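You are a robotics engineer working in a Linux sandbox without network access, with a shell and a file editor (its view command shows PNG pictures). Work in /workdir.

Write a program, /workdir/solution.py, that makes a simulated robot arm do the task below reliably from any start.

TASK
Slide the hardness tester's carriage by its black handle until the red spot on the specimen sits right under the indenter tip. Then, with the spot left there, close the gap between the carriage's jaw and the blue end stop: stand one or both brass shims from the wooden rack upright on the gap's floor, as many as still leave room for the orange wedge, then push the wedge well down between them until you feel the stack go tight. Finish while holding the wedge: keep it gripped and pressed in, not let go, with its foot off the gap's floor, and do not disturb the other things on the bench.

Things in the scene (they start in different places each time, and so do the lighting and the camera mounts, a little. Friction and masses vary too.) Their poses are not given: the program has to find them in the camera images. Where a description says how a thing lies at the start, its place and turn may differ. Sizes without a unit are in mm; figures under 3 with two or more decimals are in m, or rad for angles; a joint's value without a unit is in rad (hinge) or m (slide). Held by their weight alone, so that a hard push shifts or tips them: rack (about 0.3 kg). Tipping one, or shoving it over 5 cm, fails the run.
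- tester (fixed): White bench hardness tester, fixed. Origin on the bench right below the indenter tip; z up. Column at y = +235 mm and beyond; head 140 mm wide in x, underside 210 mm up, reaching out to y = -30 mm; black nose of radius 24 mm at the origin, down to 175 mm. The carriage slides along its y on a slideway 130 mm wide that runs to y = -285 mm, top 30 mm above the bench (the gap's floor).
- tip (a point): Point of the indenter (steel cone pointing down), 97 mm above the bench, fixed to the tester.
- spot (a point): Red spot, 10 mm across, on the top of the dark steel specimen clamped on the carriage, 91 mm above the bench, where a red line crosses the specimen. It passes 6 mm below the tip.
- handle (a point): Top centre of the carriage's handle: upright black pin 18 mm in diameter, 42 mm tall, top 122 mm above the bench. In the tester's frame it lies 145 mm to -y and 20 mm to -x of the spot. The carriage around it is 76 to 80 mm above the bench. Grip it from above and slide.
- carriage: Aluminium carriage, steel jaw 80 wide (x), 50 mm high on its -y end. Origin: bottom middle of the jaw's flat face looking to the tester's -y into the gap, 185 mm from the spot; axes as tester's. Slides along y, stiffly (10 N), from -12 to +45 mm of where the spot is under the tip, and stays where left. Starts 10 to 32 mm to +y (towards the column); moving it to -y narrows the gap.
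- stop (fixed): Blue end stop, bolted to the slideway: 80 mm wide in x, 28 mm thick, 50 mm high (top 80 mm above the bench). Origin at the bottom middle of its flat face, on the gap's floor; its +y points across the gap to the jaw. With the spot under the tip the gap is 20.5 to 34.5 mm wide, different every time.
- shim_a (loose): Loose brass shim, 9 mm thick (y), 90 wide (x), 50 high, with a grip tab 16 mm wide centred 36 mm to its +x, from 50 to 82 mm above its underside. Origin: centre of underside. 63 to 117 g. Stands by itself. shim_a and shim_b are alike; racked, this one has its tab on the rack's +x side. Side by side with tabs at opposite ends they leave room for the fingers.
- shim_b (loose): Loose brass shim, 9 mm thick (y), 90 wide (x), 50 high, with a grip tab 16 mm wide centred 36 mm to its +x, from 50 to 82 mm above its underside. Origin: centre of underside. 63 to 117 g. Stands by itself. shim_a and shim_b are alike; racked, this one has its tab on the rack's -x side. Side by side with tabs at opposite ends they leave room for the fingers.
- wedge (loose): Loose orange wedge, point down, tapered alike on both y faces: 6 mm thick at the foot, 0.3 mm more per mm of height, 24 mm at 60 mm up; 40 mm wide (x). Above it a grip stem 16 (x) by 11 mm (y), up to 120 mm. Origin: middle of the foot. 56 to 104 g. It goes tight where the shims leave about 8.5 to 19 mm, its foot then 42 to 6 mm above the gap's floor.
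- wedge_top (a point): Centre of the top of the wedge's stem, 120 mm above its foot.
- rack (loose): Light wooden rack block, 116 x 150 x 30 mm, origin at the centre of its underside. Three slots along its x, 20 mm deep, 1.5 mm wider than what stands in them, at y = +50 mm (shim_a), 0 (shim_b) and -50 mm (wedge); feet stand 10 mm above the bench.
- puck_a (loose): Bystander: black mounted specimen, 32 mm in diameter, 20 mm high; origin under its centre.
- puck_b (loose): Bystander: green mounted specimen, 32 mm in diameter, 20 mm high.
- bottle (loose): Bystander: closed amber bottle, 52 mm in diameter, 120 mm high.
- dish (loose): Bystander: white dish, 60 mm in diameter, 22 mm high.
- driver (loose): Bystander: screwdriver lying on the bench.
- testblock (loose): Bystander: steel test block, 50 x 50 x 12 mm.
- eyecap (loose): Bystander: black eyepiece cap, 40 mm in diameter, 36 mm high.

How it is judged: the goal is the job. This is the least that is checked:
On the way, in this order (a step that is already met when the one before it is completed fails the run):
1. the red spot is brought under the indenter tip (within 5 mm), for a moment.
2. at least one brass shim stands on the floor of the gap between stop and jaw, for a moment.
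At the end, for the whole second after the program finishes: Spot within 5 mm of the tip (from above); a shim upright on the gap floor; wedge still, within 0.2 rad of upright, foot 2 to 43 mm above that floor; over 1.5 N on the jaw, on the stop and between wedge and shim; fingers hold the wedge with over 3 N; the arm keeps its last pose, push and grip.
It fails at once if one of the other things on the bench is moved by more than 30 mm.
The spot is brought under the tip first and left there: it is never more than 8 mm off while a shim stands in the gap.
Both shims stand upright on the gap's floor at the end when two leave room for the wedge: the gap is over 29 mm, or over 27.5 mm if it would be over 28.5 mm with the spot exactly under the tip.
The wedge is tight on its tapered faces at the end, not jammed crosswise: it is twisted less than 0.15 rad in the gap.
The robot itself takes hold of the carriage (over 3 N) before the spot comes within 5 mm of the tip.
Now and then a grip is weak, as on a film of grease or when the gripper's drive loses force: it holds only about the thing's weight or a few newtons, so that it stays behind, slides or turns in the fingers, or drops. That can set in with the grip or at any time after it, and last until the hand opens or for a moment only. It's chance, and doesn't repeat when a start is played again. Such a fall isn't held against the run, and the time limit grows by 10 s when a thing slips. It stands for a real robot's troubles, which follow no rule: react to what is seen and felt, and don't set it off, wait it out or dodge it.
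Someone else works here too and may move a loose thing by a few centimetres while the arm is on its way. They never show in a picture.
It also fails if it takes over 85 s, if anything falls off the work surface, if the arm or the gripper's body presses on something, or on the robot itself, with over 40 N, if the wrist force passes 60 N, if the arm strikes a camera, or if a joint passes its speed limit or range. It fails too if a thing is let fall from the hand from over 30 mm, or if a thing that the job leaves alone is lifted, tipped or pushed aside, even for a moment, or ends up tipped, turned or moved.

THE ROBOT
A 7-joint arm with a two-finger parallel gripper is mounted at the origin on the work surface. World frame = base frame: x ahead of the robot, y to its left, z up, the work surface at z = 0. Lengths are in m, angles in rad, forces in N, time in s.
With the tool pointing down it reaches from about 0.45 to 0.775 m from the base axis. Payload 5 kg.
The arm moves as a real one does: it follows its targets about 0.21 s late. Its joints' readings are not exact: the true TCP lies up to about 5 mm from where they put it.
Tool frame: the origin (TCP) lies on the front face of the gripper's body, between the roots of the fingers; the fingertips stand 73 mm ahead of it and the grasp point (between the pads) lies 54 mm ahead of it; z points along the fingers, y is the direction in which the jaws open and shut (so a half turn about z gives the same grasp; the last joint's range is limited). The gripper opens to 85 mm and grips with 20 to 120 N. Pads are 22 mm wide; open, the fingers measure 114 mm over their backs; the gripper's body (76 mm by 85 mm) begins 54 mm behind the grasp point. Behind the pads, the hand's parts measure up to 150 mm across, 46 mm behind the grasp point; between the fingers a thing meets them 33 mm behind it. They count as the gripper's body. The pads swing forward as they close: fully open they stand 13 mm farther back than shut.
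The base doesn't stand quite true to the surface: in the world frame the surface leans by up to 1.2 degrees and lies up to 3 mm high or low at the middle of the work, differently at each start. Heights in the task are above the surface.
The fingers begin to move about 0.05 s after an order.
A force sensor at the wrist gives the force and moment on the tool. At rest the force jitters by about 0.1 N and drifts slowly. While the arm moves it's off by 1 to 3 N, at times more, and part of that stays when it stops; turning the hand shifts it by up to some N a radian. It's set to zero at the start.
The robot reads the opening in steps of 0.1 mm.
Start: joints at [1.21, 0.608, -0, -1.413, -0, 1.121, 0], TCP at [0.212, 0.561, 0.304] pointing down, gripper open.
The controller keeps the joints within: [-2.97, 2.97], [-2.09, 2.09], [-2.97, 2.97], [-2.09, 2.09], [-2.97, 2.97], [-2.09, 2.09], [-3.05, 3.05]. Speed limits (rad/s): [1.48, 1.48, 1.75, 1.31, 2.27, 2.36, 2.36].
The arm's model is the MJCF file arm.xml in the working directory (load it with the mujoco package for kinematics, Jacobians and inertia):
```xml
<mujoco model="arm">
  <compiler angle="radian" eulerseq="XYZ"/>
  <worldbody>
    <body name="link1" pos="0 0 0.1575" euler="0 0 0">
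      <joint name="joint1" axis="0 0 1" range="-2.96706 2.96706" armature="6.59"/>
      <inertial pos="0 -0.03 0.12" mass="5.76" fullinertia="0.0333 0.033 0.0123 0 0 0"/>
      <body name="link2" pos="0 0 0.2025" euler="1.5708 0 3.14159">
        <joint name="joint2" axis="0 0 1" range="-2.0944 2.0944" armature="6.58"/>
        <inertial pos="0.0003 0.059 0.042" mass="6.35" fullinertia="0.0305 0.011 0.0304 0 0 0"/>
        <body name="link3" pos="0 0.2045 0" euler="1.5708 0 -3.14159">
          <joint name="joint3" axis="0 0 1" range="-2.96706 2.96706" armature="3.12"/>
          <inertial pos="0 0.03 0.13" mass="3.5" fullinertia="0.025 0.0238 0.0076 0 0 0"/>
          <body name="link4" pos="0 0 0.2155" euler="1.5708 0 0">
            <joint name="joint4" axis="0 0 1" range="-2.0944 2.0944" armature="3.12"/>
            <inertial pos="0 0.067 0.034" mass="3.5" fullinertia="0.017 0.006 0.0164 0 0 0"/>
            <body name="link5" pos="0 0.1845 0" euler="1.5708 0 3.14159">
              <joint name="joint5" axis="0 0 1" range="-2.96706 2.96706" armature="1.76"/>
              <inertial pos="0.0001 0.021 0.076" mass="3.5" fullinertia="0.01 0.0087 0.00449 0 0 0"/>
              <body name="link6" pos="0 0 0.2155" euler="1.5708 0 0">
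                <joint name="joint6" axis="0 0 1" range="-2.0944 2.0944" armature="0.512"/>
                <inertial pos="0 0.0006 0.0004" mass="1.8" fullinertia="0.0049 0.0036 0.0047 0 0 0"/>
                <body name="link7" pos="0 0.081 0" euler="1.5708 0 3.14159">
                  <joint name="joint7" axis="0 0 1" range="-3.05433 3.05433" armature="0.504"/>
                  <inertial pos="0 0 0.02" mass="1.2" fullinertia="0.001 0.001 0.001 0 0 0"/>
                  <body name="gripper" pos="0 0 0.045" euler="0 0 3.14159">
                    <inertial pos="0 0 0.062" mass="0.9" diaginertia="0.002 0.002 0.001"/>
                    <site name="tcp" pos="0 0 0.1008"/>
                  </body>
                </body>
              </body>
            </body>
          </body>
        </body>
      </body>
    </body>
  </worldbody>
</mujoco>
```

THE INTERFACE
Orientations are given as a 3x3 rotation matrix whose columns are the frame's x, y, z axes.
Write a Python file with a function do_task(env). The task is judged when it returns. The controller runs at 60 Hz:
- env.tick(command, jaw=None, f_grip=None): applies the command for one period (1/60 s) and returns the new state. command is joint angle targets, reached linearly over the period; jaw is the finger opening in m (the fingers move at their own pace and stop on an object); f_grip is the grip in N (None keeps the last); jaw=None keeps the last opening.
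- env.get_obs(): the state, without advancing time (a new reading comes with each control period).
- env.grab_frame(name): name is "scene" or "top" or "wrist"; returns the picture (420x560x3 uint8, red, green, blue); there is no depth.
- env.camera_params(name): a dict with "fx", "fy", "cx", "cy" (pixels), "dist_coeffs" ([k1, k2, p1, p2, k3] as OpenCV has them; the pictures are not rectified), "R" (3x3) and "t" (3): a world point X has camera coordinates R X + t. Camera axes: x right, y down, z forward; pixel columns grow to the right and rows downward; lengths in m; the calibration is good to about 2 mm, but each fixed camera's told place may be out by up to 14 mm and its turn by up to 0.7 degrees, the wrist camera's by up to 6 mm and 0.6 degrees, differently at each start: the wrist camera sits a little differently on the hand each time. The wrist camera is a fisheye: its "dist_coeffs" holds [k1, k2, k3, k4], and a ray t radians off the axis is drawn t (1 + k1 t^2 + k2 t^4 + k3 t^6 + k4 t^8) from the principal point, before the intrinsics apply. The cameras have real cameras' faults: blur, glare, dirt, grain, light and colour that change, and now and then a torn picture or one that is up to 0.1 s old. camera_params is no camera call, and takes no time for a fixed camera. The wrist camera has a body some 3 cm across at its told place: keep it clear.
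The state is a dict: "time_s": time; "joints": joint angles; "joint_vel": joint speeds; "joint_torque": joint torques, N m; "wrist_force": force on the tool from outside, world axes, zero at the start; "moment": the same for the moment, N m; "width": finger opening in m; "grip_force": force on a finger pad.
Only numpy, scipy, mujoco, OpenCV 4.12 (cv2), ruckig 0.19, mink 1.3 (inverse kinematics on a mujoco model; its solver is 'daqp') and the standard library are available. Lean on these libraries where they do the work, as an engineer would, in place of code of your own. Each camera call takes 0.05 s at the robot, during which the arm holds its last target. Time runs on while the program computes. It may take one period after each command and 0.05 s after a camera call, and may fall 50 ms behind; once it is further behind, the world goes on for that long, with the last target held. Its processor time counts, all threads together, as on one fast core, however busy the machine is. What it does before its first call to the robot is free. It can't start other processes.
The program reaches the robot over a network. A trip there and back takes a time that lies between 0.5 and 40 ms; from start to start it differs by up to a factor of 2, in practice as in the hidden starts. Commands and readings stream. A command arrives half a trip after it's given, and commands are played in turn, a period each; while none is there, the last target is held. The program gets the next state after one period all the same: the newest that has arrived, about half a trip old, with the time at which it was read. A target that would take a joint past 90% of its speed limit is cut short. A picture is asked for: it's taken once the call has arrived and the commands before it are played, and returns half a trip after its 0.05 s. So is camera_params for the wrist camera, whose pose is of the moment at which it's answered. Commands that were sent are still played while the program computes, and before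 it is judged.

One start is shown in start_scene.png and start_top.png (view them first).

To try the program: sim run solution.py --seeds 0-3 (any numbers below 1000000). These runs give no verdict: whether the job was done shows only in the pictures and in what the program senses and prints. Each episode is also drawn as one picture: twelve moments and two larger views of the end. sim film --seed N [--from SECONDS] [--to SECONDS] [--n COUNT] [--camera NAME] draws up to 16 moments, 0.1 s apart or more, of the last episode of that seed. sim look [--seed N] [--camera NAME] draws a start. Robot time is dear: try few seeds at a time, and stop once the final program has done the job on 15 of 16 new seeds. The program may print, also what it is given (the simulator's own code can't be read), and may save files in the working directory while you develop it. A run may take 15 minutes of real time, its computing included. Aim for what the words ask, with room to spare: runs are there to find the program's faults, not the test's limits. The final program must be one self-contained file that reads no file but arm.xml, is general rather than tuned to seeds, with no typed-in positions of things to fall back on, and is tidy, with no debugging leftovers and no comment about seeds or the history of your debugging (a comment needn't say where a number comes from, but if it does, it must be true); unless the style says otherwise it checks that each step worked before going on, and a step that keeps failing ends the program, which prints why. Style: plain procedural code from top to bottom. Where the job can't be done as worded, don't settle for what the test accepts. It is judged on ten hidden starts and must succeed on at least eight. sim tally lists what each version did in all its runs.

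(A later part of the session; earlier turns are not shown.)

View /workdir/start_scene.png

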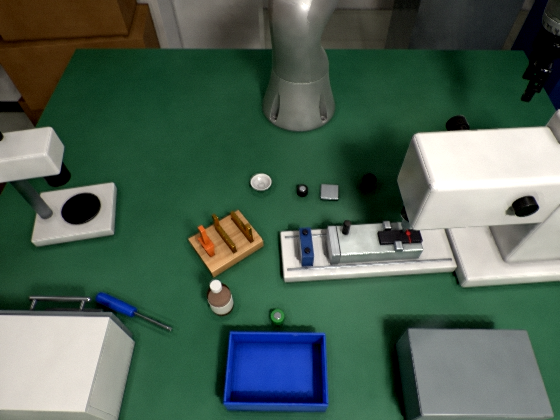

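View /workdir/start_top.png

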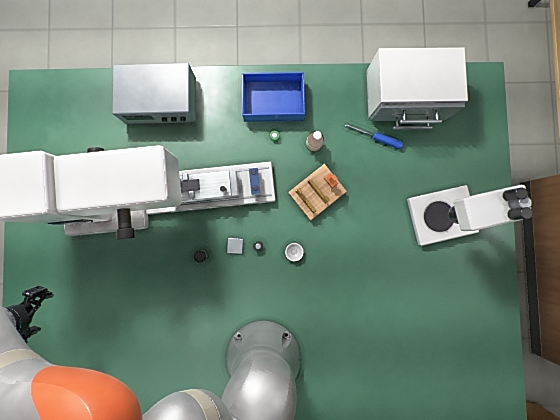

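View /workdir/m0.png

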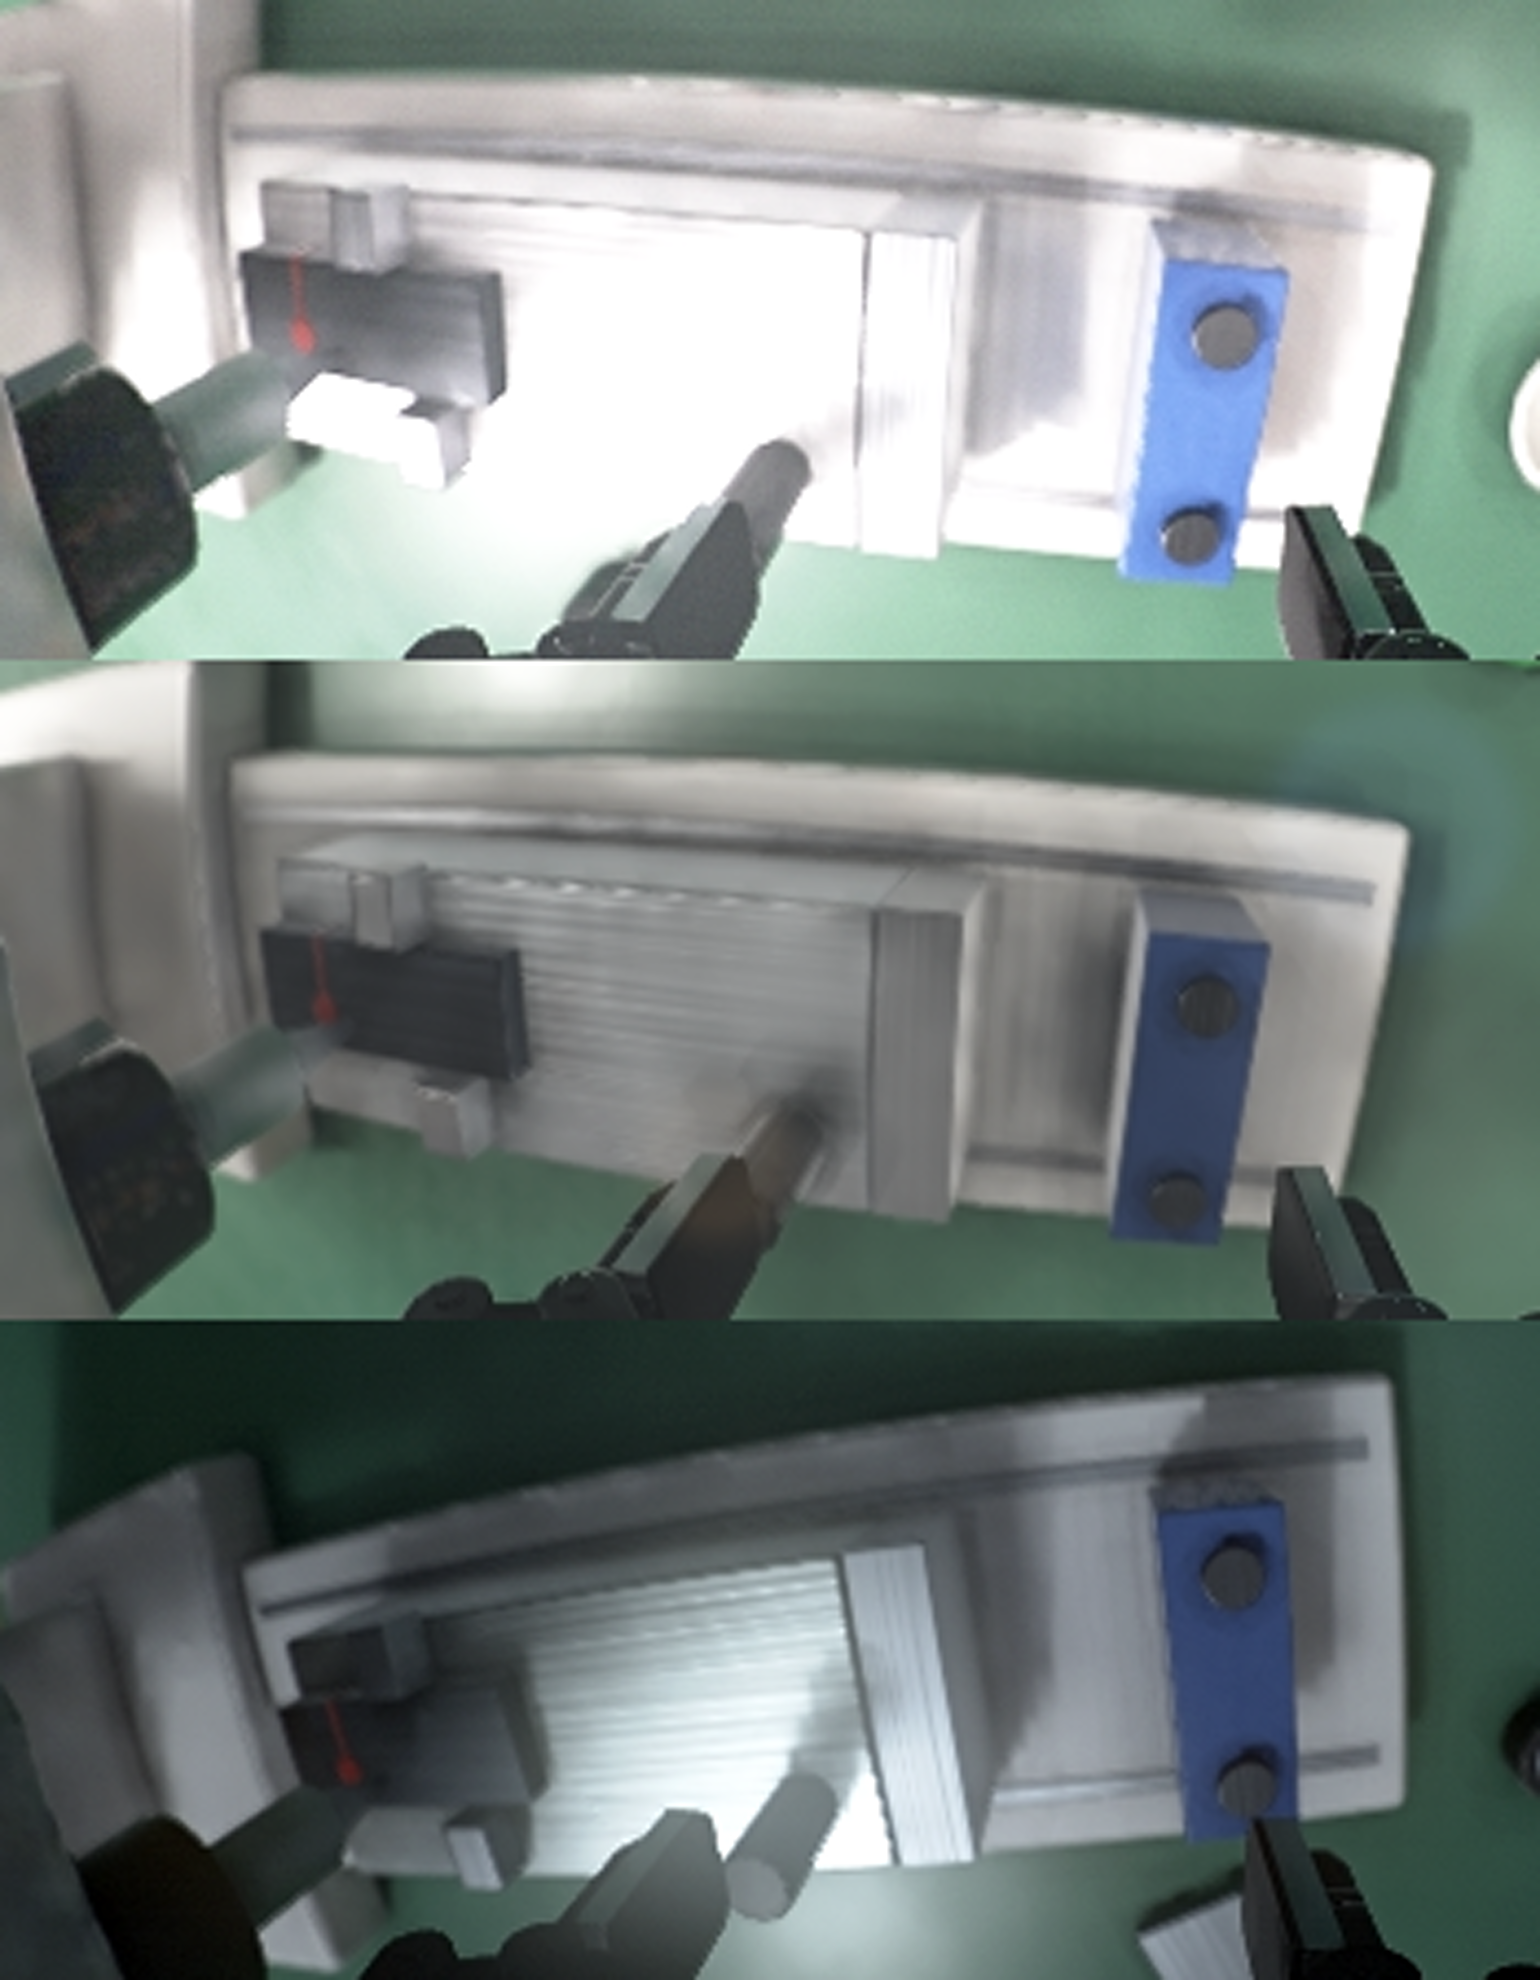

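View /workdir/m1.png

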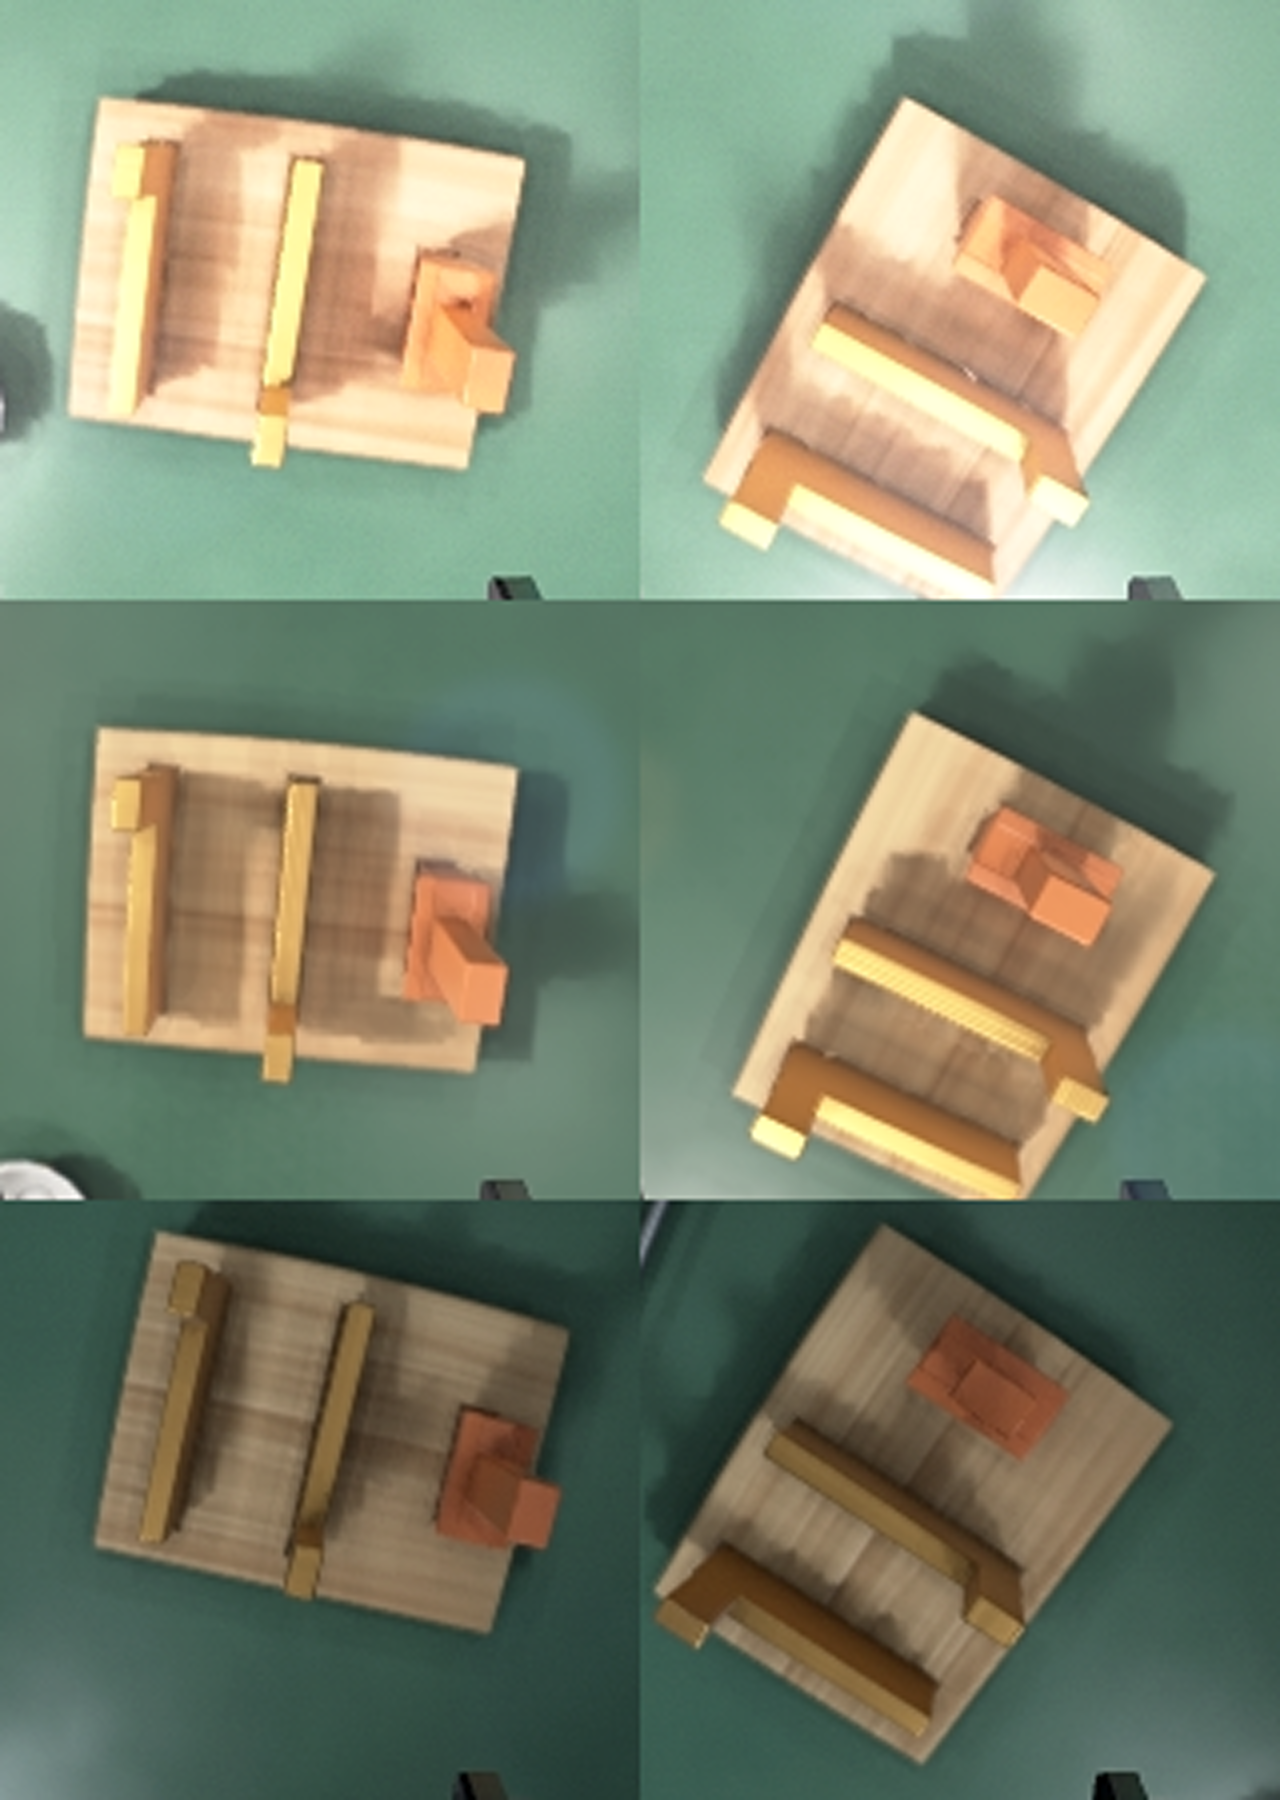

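```bash
cd /workdir; cat > dev/vis.py <<'E'
import cv2, numpy as np
from scipy.optimize import least_squares
from scipy.spatial.transform import Rotation
MM=1e-3
CAM={}
def transform(shift=(0,0,0),turn=(0,0,0)):
    T=np.eye(4); T[:3,:3]=cv2.Rodrigues(np.array(turn,float))[0]; T[:3,3]=shift; return T
def apply(T,p): return p@T[:3,:3].T+T[:3,3]
inv=np.linalg.inv
def project(p):
    r=np.hypot(p[...,0],p[...,1])+1e-12
    t=np.arctan2(r,p[...,2]); k=CAM['k']; u=t*t
    s=t*(1+u*(k[0]+u*(k[1]+u*(k[2]+u*k[3]))))/r
    return p[...,:2]*s[...,None]*CAM['f']+CAM['c']
def sample(img,uv):
    uv=uv.astype(np.float32)
    return cv2.remap(img,uv[...,0],uv[...,1],cv2.INTER_LINEAR,borderMode=cv2.BORDER_REPLICATE)
def tint(rgb,kind):
    r,g,b=np.moveaxis(rgb,-1,0); s=r+g+b+30
    if kind=='pale': return (r-g)/s
    if kind=='blue': return (b-r)/s
    if kind=='red': return (r-g)/s
    if kind=='dark': return -0.2*np.log(s)
def plan_view(view,z,centre,half,res):
    x,y=[np.arange(c-h,c+h,res) for c,h in zip(centre,half)]
    P=np.stack(np.meshgrid(x,y,[z],indexing='ij'),-1)[:,:,0]
    return sample(view['img'],project(apply(inv(view['tool']@CAM['mount']),P))),P
def match(layers,P,res,yaws,reach):
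    n=int(reach/res); u,v=np.meshgrid(*[np.arange(-n,n+1)*res]*2,indexing='ij'); best=(-9,)
    for yaw in yaws:
        x=np.cos(yaw)*u+np.sin(yaw)*v; y=np.cos(yaw)*v-np.sin(yaw)*u; score=0
        for m,shape in layers:
            inner,outer=shape(x,y,0),shape(x,y,0.012)&~shape(x,y,0)
            inner&=~shape(x,y,-0.012)
            score=score+cv2.filter2D(m,-1,(inner/inner.sum()-outer/outer.sum()).astype('f4'))
        k=np.unravel_index(score.argmax(),score.shape)
        if score[k]>best[0]: best=(score[k],P[k],yaw)
    return best
def rect(hx,hy,y0=0): return lambda x,y,m:(abs(x)<hx+m)&(abs(y-y0)<hy+m)
def spot_tester(view,centre=(0.55,0.0),half=(0.28,0.3)):
    res=0.004
    low,P=plan_view(view,0.03,centre,half,res); high,_=plan_view(view,0.08,centre,half,res)
    pale=np.clip(tint(low,'pale')/0.08+1.2,0,1); blue=np.clip(tint(high,'blue')/0.12,0,1)
    sc,p,yaw=match([(pale,lambda x,y,m:(abs(x)<0.065+m)&(y>-0.059-m)&(y<0.11)),(blue,rect(0.04,0.014))],P,res,np.arange(-0.8,0.81,0.05),0.13)
    return sc,transform([p[0],p[1],0],[0,0,yaw])@transform([0,0.226,0])
def spot_rack(view,centre=(0.55,-0.2),half=(0.28,0.3)):
    res=0.004
    low,P=plan_view(view,0.03,centre,half,res)
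    r,g,b=np.moveaxis(low,-1,0); wood=np.clip(np.minimum(r-g+8,r-b-8)/(r+g+b+30)/0.04,0,1)
    sc,p,yaw=match([(wood,rect(0.058,0.075))],P,res,np.arange(-1.55,1.56,0.07),0.11)
    return sc,transform([p[0],p[1],0],[0,0,yaw])
def line(a,b,out,step=6.):
    a,b=np.array(a,float),np.array(b,float); n=max(int(np.linalg.norm(b-a)/step),1)
    p=a+np.outer((np.arange(n)+0.5)/n,b-a)
    return np.hstack([p*MM,np.tile((b-a)/np.linalg.norm(b-a),(n,1)),np.tile(out,(n,1))])
def outline(lo,hi,eye,step=6.,feet=True):
    E=[]
    for ax in (0,1):
        for side,w in((-1,lo[ax]),(1,hi[ax])):
            seen=side*(eye[ax]-w)>0
            if seen and not feet: continue
            a,b=np.array(lo,float),np.array(hi,float); a[1-ax]+=3; b[1-ax]-=3
            a[ax]=b[ax]=w; a[2]=b[2]=lo[2] if seen else hi[2]
            out=np.zeros(3); out[ax]=side
            E.append(line(a,b,out,step))
    return np.vstack(E) if E else np.zeros((0,9))
def circle(c,r,ang):
    out=np.stack([np.cos(ang),np.sin(ang),0*ang],1)
    return np.hstack([(c+r*out)*MM,np.cross([0,0,1],out),out])
def pin(c,r,z0,z1,eye):
    d=eye[:2]-c; D=np.linalg.norm(d); a=np.arctan2(d[1],d[0]); h=np.arccos(min(r/D,1))
    E=[circle(np.r_[c,z1],r,a+np.linspace(h,2*np.pi-h,10))]
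    if D>4*r:
        for t in(a-h,a+h):
            o=np.array([np.cos(t),np.sin(t),0]); E.append(line(np.r_[c,z0+4]+r*o,np.r_[c,z1]+r*o,o,5.))
    return np.vstack(E)
def hidden(p,eye,boxes):
    d=eye-p; d=np.where(abs(d)<1e-9,1e-9,d); out=np.zeros(len(p),bool)
    for lo,hi in boxes:
        a,b=(np.array(lo)*MM-p)/d,(np.array(hi)*MM-p)/d
        t0,t1=np.minimum(a,b).max(1),np.maximum(a,b).min(1)
        out|=(t0<t1)&(t0>0.01)&(t0<1)
    return out
def hand_boxes(width):
    w=width/MM/2
    return [((-42,-75,-60),(42,75,12)),((-22,-w-38,0),(22,w+38,32)),((-17,w-5,0),(17,w+22,76)),((-17,-w-22,0),(17,-w+5,76))]
def tester_edges(eye,extra):
    s,g=extra/MM; eye=eye/MM; face=-185-g
    slide=outline((-65,-285,0),(65,60,30),eye,8.); slide=slide[slide[:,7]<0.5]
    parts=[(slide,'pale',(0,0)),
        (outline((-40,face-28,30),(40,face,80),eye,4.,feet=False),'blue',(0,-1)),
        (pin(np.array([-20,s-145.]),9,80,122,eye),'dark',(1,0)),
        (circle(np.array([0,s,91]),5,np.array([1,2,3,5,6,7])*np.pi/4),'red',(1,0))]
    boxes=[((-44,s-189,30),(44,s+45,82)),((-44,face-31,30),(44,face+3,79)),((-33,s-158,80),(-7,s-132,121)),
        ((-14,-14,108),(14,14,175)),((-28,-28,172),(28,28,210)),((-74,-34,206),(74,300,400))]
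    return parts,boxes
def rack_edges(eye,extra):
    boxes=[((-48,43,30),(48,57,62)),((25,43,30),(47,57,95)),((-48,-7,30),(48,7,62)),((-47,-7,30),(-25,7,95)),
        ((-23,-65,30),(23,-35,72)),((-11,-59,30),(11,-41,133))]
    return [(outline((-58,-75,0),(58,75,30),eye/MM,5.),'pale',())],boxes
def find_edges(view,mount,pose,extra,model,reach):
    to_tool=inv(view['tool'])@pose; to_cam=inv(mount)@to_tool; eye=inv(to_cam)[:3,3]
    parts,boxes=model(eye,extra); found=[]
    for j,(E,kind,slides) in enumerate(parts):
        p=E[:,:3]; E=E[~hidden(p,eye,boxes)&~hidden(apply(to_tool,p),mount[:3,3],hand_boxes(view['width']))]
        if not len(E): continue
        p=E[:,:3]; uv,along,out=[project(apply(to_cam,p+d*MM)) for d in(0,E[:,3:6],E[:,6:])]
        along=along-uv; along/=np.linalg.norm(along,axis=1,keepdims=True)
        n=along[:,::-1]*[1,-1]; n*=np.sign(np.sum(n*(out-uv),1))[:,None]
        t=np.arange(-reach-2,reach+2.1,0.5); at=uv[:,None]+t[:,None]*n[:,None]
        rgb=sum(sample(view['img'],at+k*along[:,None]) for k in(-1,0,1))/3
        c=tint(rgb,kind); drop=c[:,:-8]-c[:,8:]
        slope=np.linalg.norm(rgb[:,2:-6]+rgb[:,3:-5]-rgb[:,5:-3]-rgb[:,6:-2],axis=2)
        score=slope*np.clip(drop,0,0.06)**2
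        k=score.argmax(1); i=np.arange(len(k)); kk=np.clip(k,1,score.shape[1]-2)
        a,b,c=slope[i,kk-1],slope[i,kk],slope[i,kk+1]
        off=t[4:-4][kk]+0.5*np.clip(0.5*(c-a)/np.maximum(2*b-a-c,1e-6),-1,1)
        ok=(k==kk)&(drop[i,k]>0.03)&(b>12)&np.all((uv>4)&(uv<[555,415]),1)
        move=np.zeros((len(p),2)); move[:,:len(slides)]=slides
        found.append(np.column_stack([p,uv+off[:,None]*n,n,move,np.full(len(p),j),ok]))
    return np.vstack(found) if found else np.zeros((0,11))
def fit(views,model,pose,extra,sd,reaches=(12,6,3,2)):
    """sd: 6 mount, 6 pose, 2 extra"""
    sd=np.array(sd,float); free=sd>0; mount0=CAM['mount']; z=np.zeros(free.sum())
    def unpack(z):
        x=np.zeros(14); x[free]=z*sd[free]
        return mount0@transform(x[:3],x[3:6]),pose@transform(x[6:9],x[9:12]),extra+x[12:]
    for reach in reaches:
        M,P,X=unpack(z)
        F=[find_edges(v,M,P,X,model,reach) for v in views]
        idx=np.concatenate([np.full(len(f),i) for i,f in enumerate(F)]); A=np.vstack(F); ok=A[:,10]>0; G=A[ok]; vi=idx[ok]
        tools=np.array([inv(v['tool']) for v in views])
        def miss(z):
            m,p,x=unpack(z); T=(inv(m)@tools@p)[vi]
            q=G[:,:3].copy(); q[:,1]+=G[:,7:9]@(x-X)
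            return np.sum((project(np.einsum('nij,nj->ni',T[:,:3,:3],q)+T[:,:3,3])-G[:,3:5])*G[:,5:7],1)
        z=least_squares(lambda z:np.r_[miss(z),0.3*z],z,loss='cauchy',f_scale=reach/4,max_nfev=6,x_scale='jac').x
    return (*unpack(z),miss(z),G,vi,A)
E
cat > dev/tv.py <<'E'
import sys; sys.path.insert(0,'dev')
from vis import *
import pickle,glob,time
np.set_printoptions(precision=2,suppress=True,linewidth=200)
def show(P): return np.r_[P[:3,3]*1e3,np.degrees(Rotation.from_matrix(P[:3,:3]).as_euler('xyz'))]
def draw(v,G,r,sc=3):
    im=cv2.resize(v['img'].clip(0,255).astype('u1')[...,::-1],None,fx=sc,fy=sc,interpolation=cv2.INTER_CUBIC)
    for g,e in zip(G,r):
        cv2.circle(im,tuple(((g[3:5]+.5)*sc-.5).round().astype(int)),2,(0,0,255) if abs(e)>0.7 else (0,255,255),-1)
    return im
if __name__=='__main__':
  for k,f in enumerate(sorted(glob.glob('data/g1*'))):
    o=pickle.load(open(f,'rb')); c,_,T=o['over']
    W=np.eye(4);W[:3,:3]=c['R'];W[:3,3]=c['t']
    CAM.update(k=c['dist_coeffs'],f=np.array([c['fx'],c['fy']]),c=np.array([c['cx'],c['cy']]),mount=inv(T)@inv(W)); M0=CAM['mount']
    V={n:dict(img=o[n][1][0].astype('f4'),tool=o[n][2],width=0.085) for n in o if n not in('log','top','scene')}
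    t=time.time(); s,P=spot_tester(V['over']); s2,Rk=spot_rack(V['over']); print('\ncoarse',s,show(P),s2,show(Rk),time.time()-t)
    sd=[.004]*3+[.007]*3+[.01,.01,.005,.015,.015,.05]+[.01,.006]
    for names in (['over','t0','t1','t2','t3'],['over','t0','t1'],['over','t2','t3']):
        t=time.time(); vs=[V[n] for n in names]
        M,P1,X,r,G,vi,A=fit(vs,tester_edges,P,np.array([.021,.0275]),sd)
        print(names,'mount',show(inv(M0)@M),'pose',show(P1),X*1e3,'n',len(r),len(A),'med',np.median(abs(r)).round(2),round(time.time()-t,2))
        if len(names)==5:
            MM_=M
            for i in range(5): print('   ',names[i],[(int(((vi==i)&(G[:,9]==j)).sum()),float(np.round(np.median(r[(vi==i)&(G[:,9]==j)]),2))) for j in range(4) if ((vi==i)&(G[:,9]==j)).any()])
            cv2.imwrite(f'm{k}.png',np.vstack([np.hstack([draw(vs[i],G[vi==i],r[vi==i],2)[160:660,60:960] for i in ii]) for ii in((1,2),(3,4))]))
    CAM['mount']=MM_
    for names in (['over','r0','r1','r2'],['r0'],['r1'],['r2']):
        M,P2,X,r,G,vi,A=fit([V[n] for n in names],rack_edges,Rk,np.zeros(2),[0]*6+[.01,.01,.005,.015,.015,.05,0,0])
        print(names,show(P2),len(r),len(A),np.median(abs(r)).round(2))
E
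OMP_NUM_THREADS=1 python dev/tv.py
```

```text

coarse 0.6920503 [826. 478.   0.   0.   0.   0.] 0.6790353 [ 442.   -252.      0.      0.      0.     -8.59] 0.2380046844482422
['over', 't0', 't1', 't2', 't3'] mount [ 8.42  0.89  0.68 -0.07  0.44 -0.19] pose [826.92 486.71   0.69   0.39   1.73   3.66] [ 9.19 82.05] n 82 353 med 0.73 0.13
    over [(34, 0.31)]
    t0 [(23, 0.13)]
    t1 []
    t2 []
    t3 [(22, 0.12), (3, 1.5)]
['over', 't0', 't1'] mount [ 1.27  0.3   2.67 -0.12  0.51  0.06] pose [833.17 488.93   4.09  -0.01   0.16  -0.2 ] [11.26 27.5 ] n 73 233 med 0.09 0.13
['over', 't2', 't3'] mount [ 1.27  0.24  3.18 -0.15  0.39  0.09] pose [833.56 488.92   5.24   0.06   0.02  -0.34] [21.  27.5] n 73 233 med 0.09 0.12
['over', 'r0', 'r1', 'r2'] [ 435.17 -267.39    2.22   -0.52    4.29   -8.1 ] 190 254 0.34
['r0'] [ 437.02 -266.57   -0.09    0.67    0.74   -8.08] 81 81 0.06
['r1'] [ 433.35 -266.31   -0.68    1.72   -0.52   -8.34] 49 49 0.16
['r2'] [ 430.65 -254.99   -0.38    0.73    0.02   -8.09] 64 64 0.05

coarse 1.1111296 [588.56 268.87   0.     0.     0.    -5.73] 0.828722 [ 510.   -204.      0.      0.      0.     -4.58] 0.21128487586975098
['over', 't0', 't1', 't2', 't3'] mount [-1.51 -5.78 -3.43 -0.22  0.02  0.17] pose [593.96 270.    -2.8    0.46   0.47  -5.93] [16.08 25.01] n 482 547 med 0.17 0.2
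    over [(74, 0.2), (28, -0.08), (24, 0.39)]
    t0 [(45, -0.16), (23, -0.03), (22, 0.5)]
    t1 [(49, 0.07), (28, -0.2)]
    t2 [(76, 0.04), (46, -0.04), (23, 0.39)]
    t3 [(36, 1.56), (8, 0.05)]
['over', 't0', 't1'] mount [-1.07 -6.34 -3.66 -0.39 -0.1   0.36] pose [594.6  269.95  -2.98   0.32   0.5   -6.11] [15.78 25.13] n 294 342 med 0.18 0.16
['over', 't2', 't3'] mount [-2.54 -6.71 -4.12 -0.23  0.36 -0.46] pose [590.4  270.1   -3.37   0.13   0.51  -5.22] [15.22 25.69] n 318 356 med 0.17 0.14
['over', 'r0', 'r1', 'r2'] [ 514.98 -201.98   -3.97    0.44   -0.92   -5.62] 256 284 0.2
['r0'] [ 515.09 -201.84   -4.54    0.5    -0.07   -5.71] 80 80 0.06
['r1'] [ 509.85 -201.12   -3.96    0.2     0.07   -5.64] 53 53 0.03
['r2'] [ 514.93 -202.02   -4.53    0.45   -0.36   -5.72] 65 65 0.02

coarse 0.9783708 [408.23 299.46   0.     0.     0.     8.59] 0.8401866 [ 566.   -236.      0.      0.      0.    -12.61] 0.21597647666931152
['over', 't0', 't1', 't2', 't3'] mount [ 2.62 -2.62 -3.21  0.04  0.35  0.99] pose [421.29 299.86  -3.25  -0.18   1.61   5.47] [21.92 29.55] n 439 466 med 0.17 0.18
    over [(48, 0.1), (12, -0.72), (4, -0.18)]
    t0 [(74, -0.03), (28, -0.12), (21, 0.13)]
    t1 [(52, 0.12), (28, -0.24)]
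    t2 [(67, 0.05), (18, -0.26), (20, 0.43)]
    t3 [(55, -0.02), (12, 0.1)]
['over', 't0', 't1'] mount [ 0.08 -1.35 -3.88  0.26  0.81  1.06] pose [421.33 299.3   -5.11  -0.74   1.35   5.52] [22.47 29.46] n 259 276 med 0.14 0.15
['over', 't2', 't3'] mount [ 3.87 -2.66 -1.4   0.09  0.08  0.85] pose [420.76 301.37  -0.93  -0.32   3.14   5.5 ] [-3.27 30.63] n 220 256 med 0.12 0.15
['over', 'r0', 'r1', 'r2'] [ 567.31 -245.49   -1.56   -0.45    2.39  -13.76] 284 307 0.27
['r0'] [ 568.11 -245.95   -1.53   -0.49    0.86  -13.81] 86 86 0.04
['r1'] [ 566.09 -244.59   -1.16   -0.01    0.24  -13.93] 57 57 0.05
['r2'] [ 568.07 -245.54   -1.73   -0.06    0.4   -13.75] 77 77 0.03
```

View /workdir/m1.png

```bash
cd /workdir; python -c "
import cv2,numpy as np,pickle,glob
Q=[]
for k,f in enumerate(sorted(glob.glob('data/g1*'))):
  o=pickle.load(open(f,'rb'))
  g=lambda n:np.median(o[n][1],0).astype('uint8')[...,::-1]
  Q.append(np.hstack([g('r1')[150:280,200:360],g('over')[100:230,280:440]]))
cv2.imwrite('m3.png',cv2.resize(np.vstack(Q),None,fx=4,fy=4,interpolation=cv2.INTER_CUBIC))
"
```

View /workdir/m3.png

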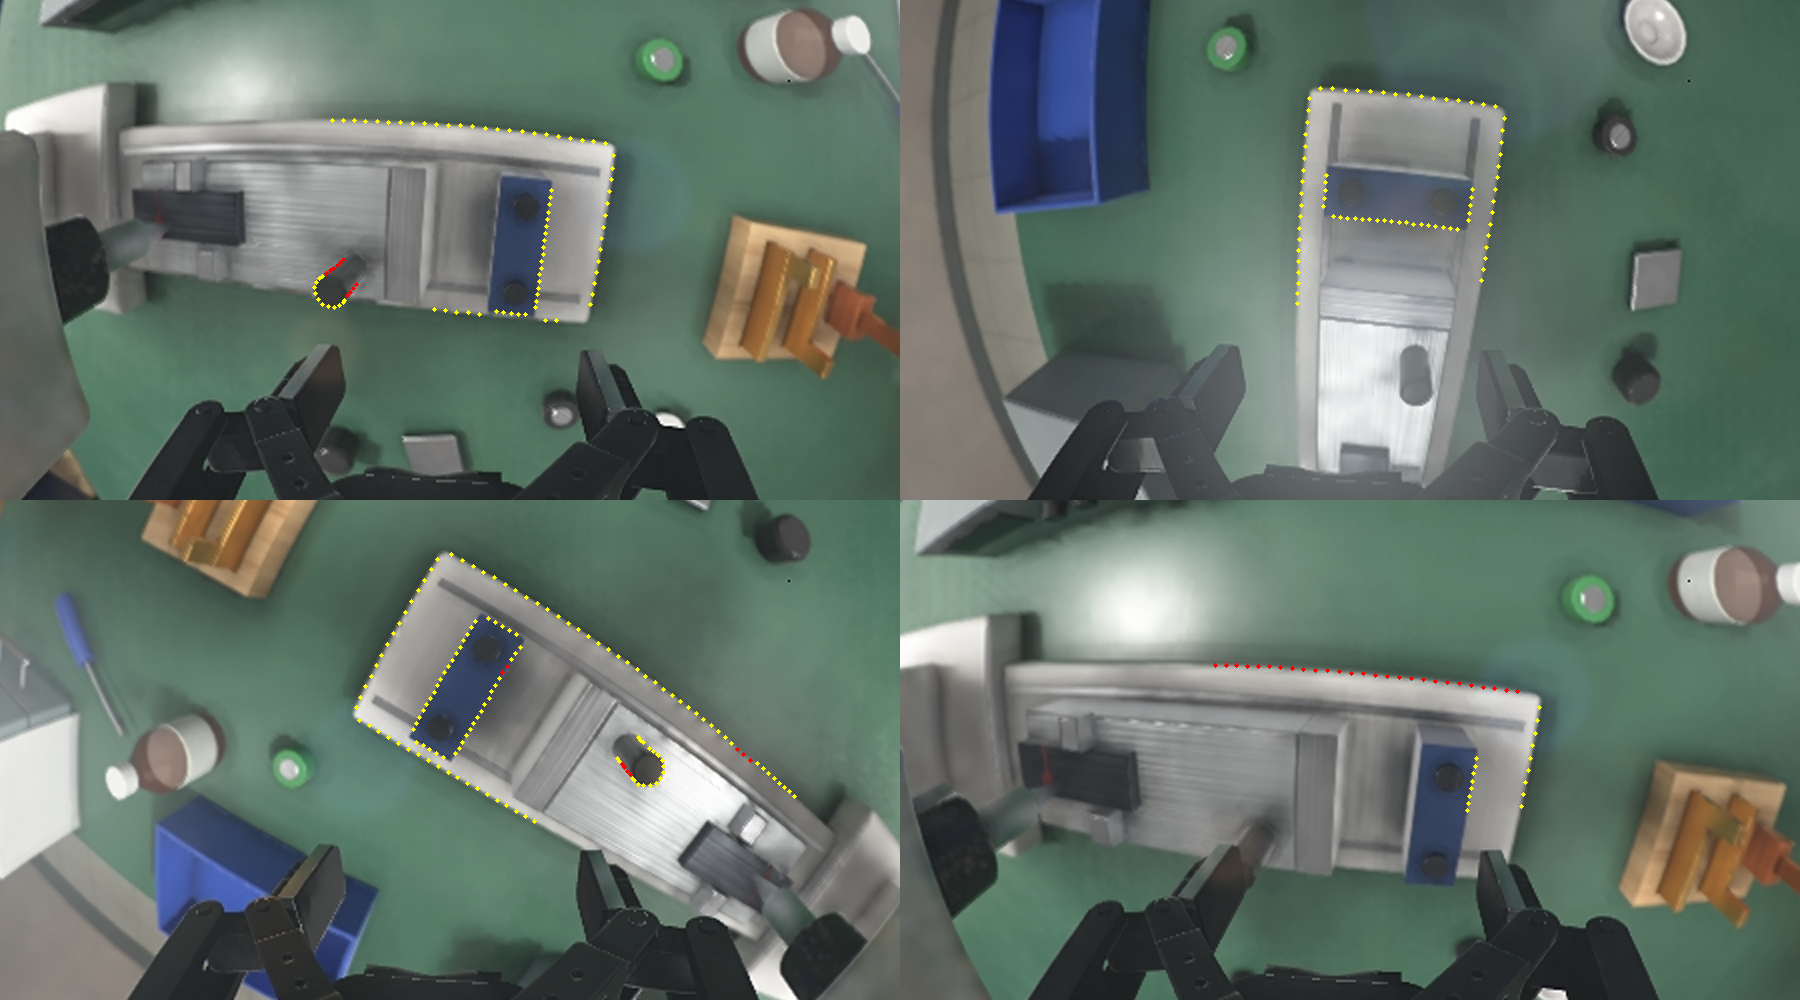

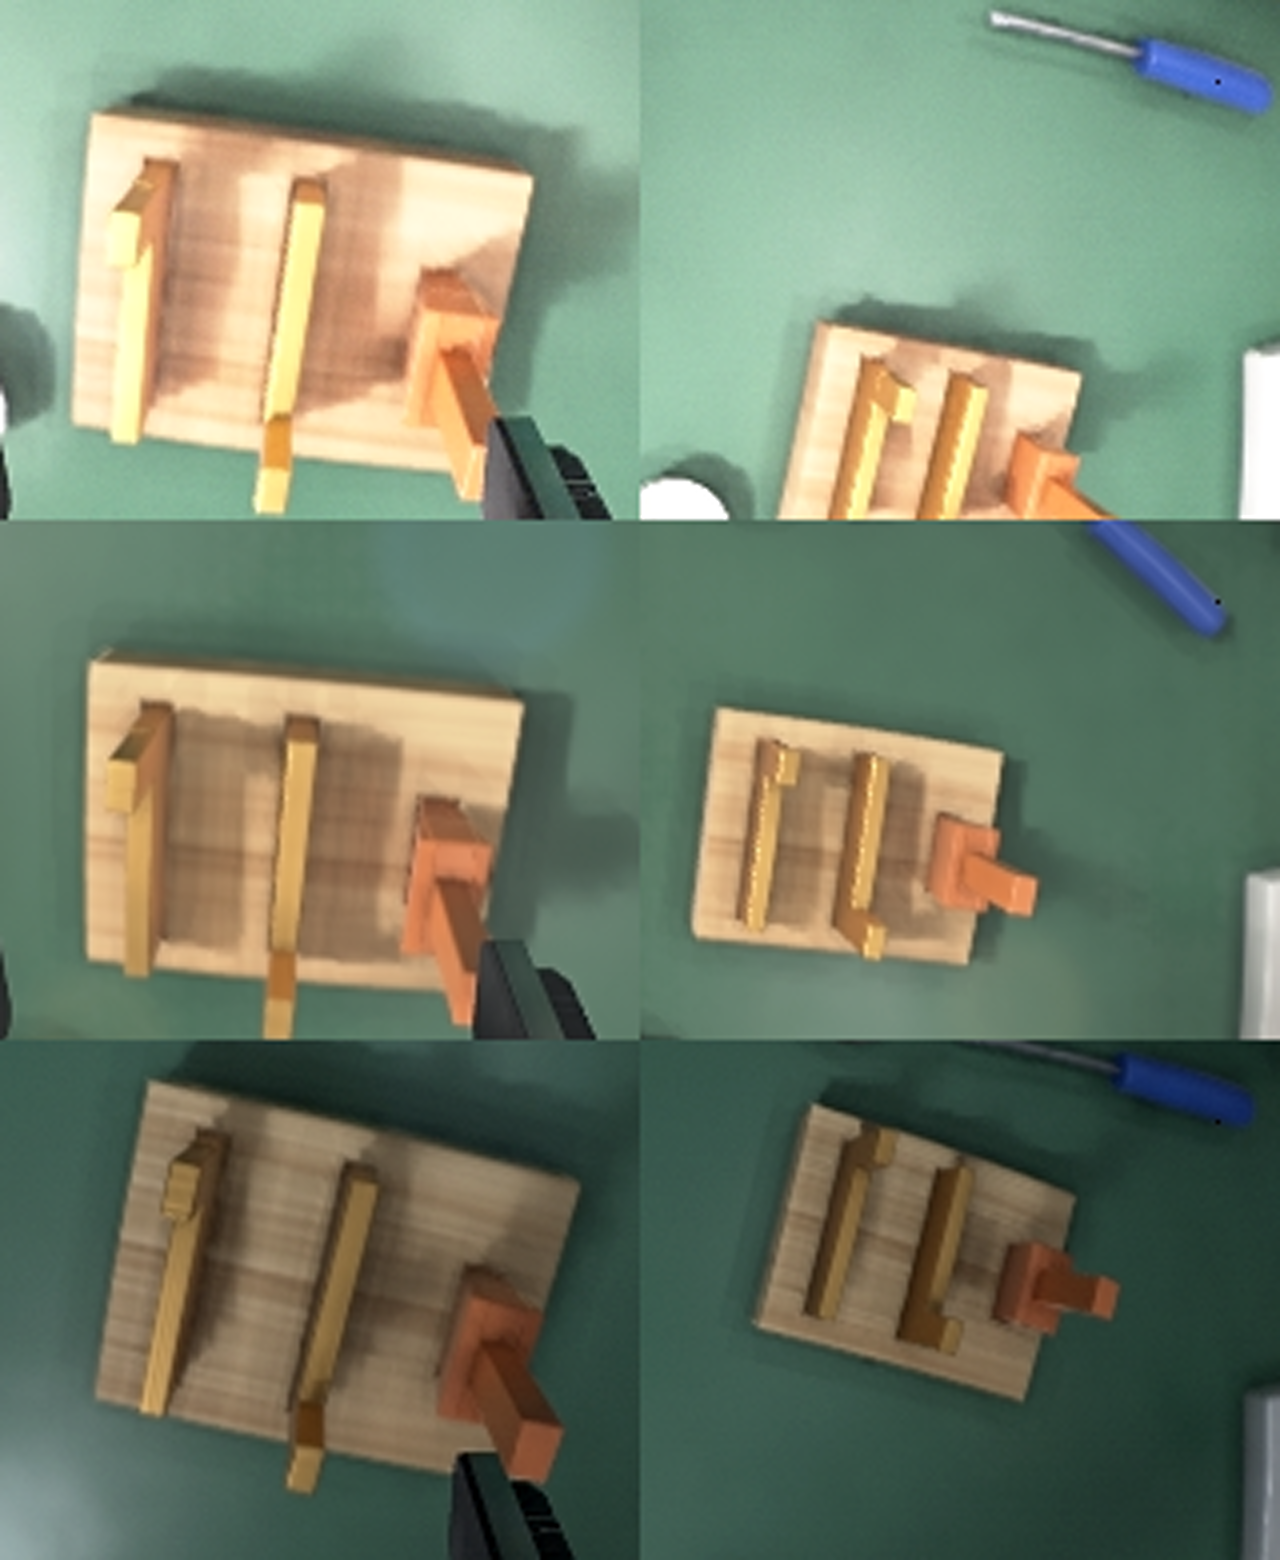

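```bash
cd /workdir; cat > dev/plot.py <<'E'
import cv2,numpy as np
def plot(t,panels,fn,W=1600,H=230):
    out=[]
    cols=[(0,0,220),(0,150,0),(220,0,0),(0,0,0),(180,0,180),(0,160,200)]
    for name,Y in panels:
        Y=np.atleast_2d(np.array(Y).T); im=np.full((H,W,3),255,'u1'); lo,hi=Y.min(),Y.max()+1e-9
        X=lambda t_:60+(t_-t[0])/(t[-1]-t[0])*(W-70); Z=lambda y:H-15-(y-lo)/(hi-lo)*(H-30)
        for y in np.linspace(lo,hi,7): cv2.line(im,(60,int(Z(y))),(W,int(Z(y))),(225,)*3); cv2.putText(im,'%.4g'%y,(0,int(Z(y))+4),0,0.4,(0,0,0))
        st=max(round((t[-1]-t[0])/25*2)/2,0.5)
        for x in np.arange(np.ceil(t[0]),t[-1],st): cv2.line(im,(int(X(x)),0),(int(X(x)),H),(225,)*3); cv2.putText(im,'%g'%x,(int(X(x)),H-2),0,0.4,(0,0,0))
        for y,c in zip(Y,cols): cv2.polylines(im,[np.c_[X(t),Z(y)].astype('i4')],False,c,1,cv2.LINE_AA)
        cv2.putText(im,name,(70,14),0,0.5,(0,0,0)); out.append(im)
    cv2.imwrite(fn,np.vstack(out))
E
python - <<'E'
import sys; sys.path.insert(0,'dev')
from plot import *
import pickle,glob
from scipy.optimize import least_squares
for f in sorted(glob.glob('data/g1*')):
    L=pickle.load(open(f,'rb'))['log']; t=np.arange(L[0,0],L[-1,0],1/60); L=np.stack([np.interp(t,L[:,0],c) for c in L.T],1)
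    from scipy.signal import lfilter
    def sim(p):
        u=np.interp(t-p[0],t,L[:,3])-L[0,3]
        for tau in p[1:]:
            a=np.exp(-1/60/abs(tau)); u=lfilter([1-a],[1,-a],u)
        return (u+L[0,3]-L[:,6])*1e3
    r=least_squares(sim,[0.1,0.05,0.03]); print(r.x,r.fun.std())
k=(t>4)&(t<19)
plot(t[k],[('err',(L[k,4:7]-L[k,1:4])*1e3),('err',((L[k,4:7]-L[k,1:4])*1e3).clip(-1,1)),('Fz',L[k,9]),('F',L[k,7:9]),('M',L[k,10:13])],'m0.png')
E
```

View /workdir/m0.png

```text
[0.09135416 0.10772503 0.05325723] 0.11900669272329716
[0.08165133 0.10736955 0.05591999] 0.11115468785367638
[0.0817082  0.10685011 0.05559863] 0.11097477347875434
```

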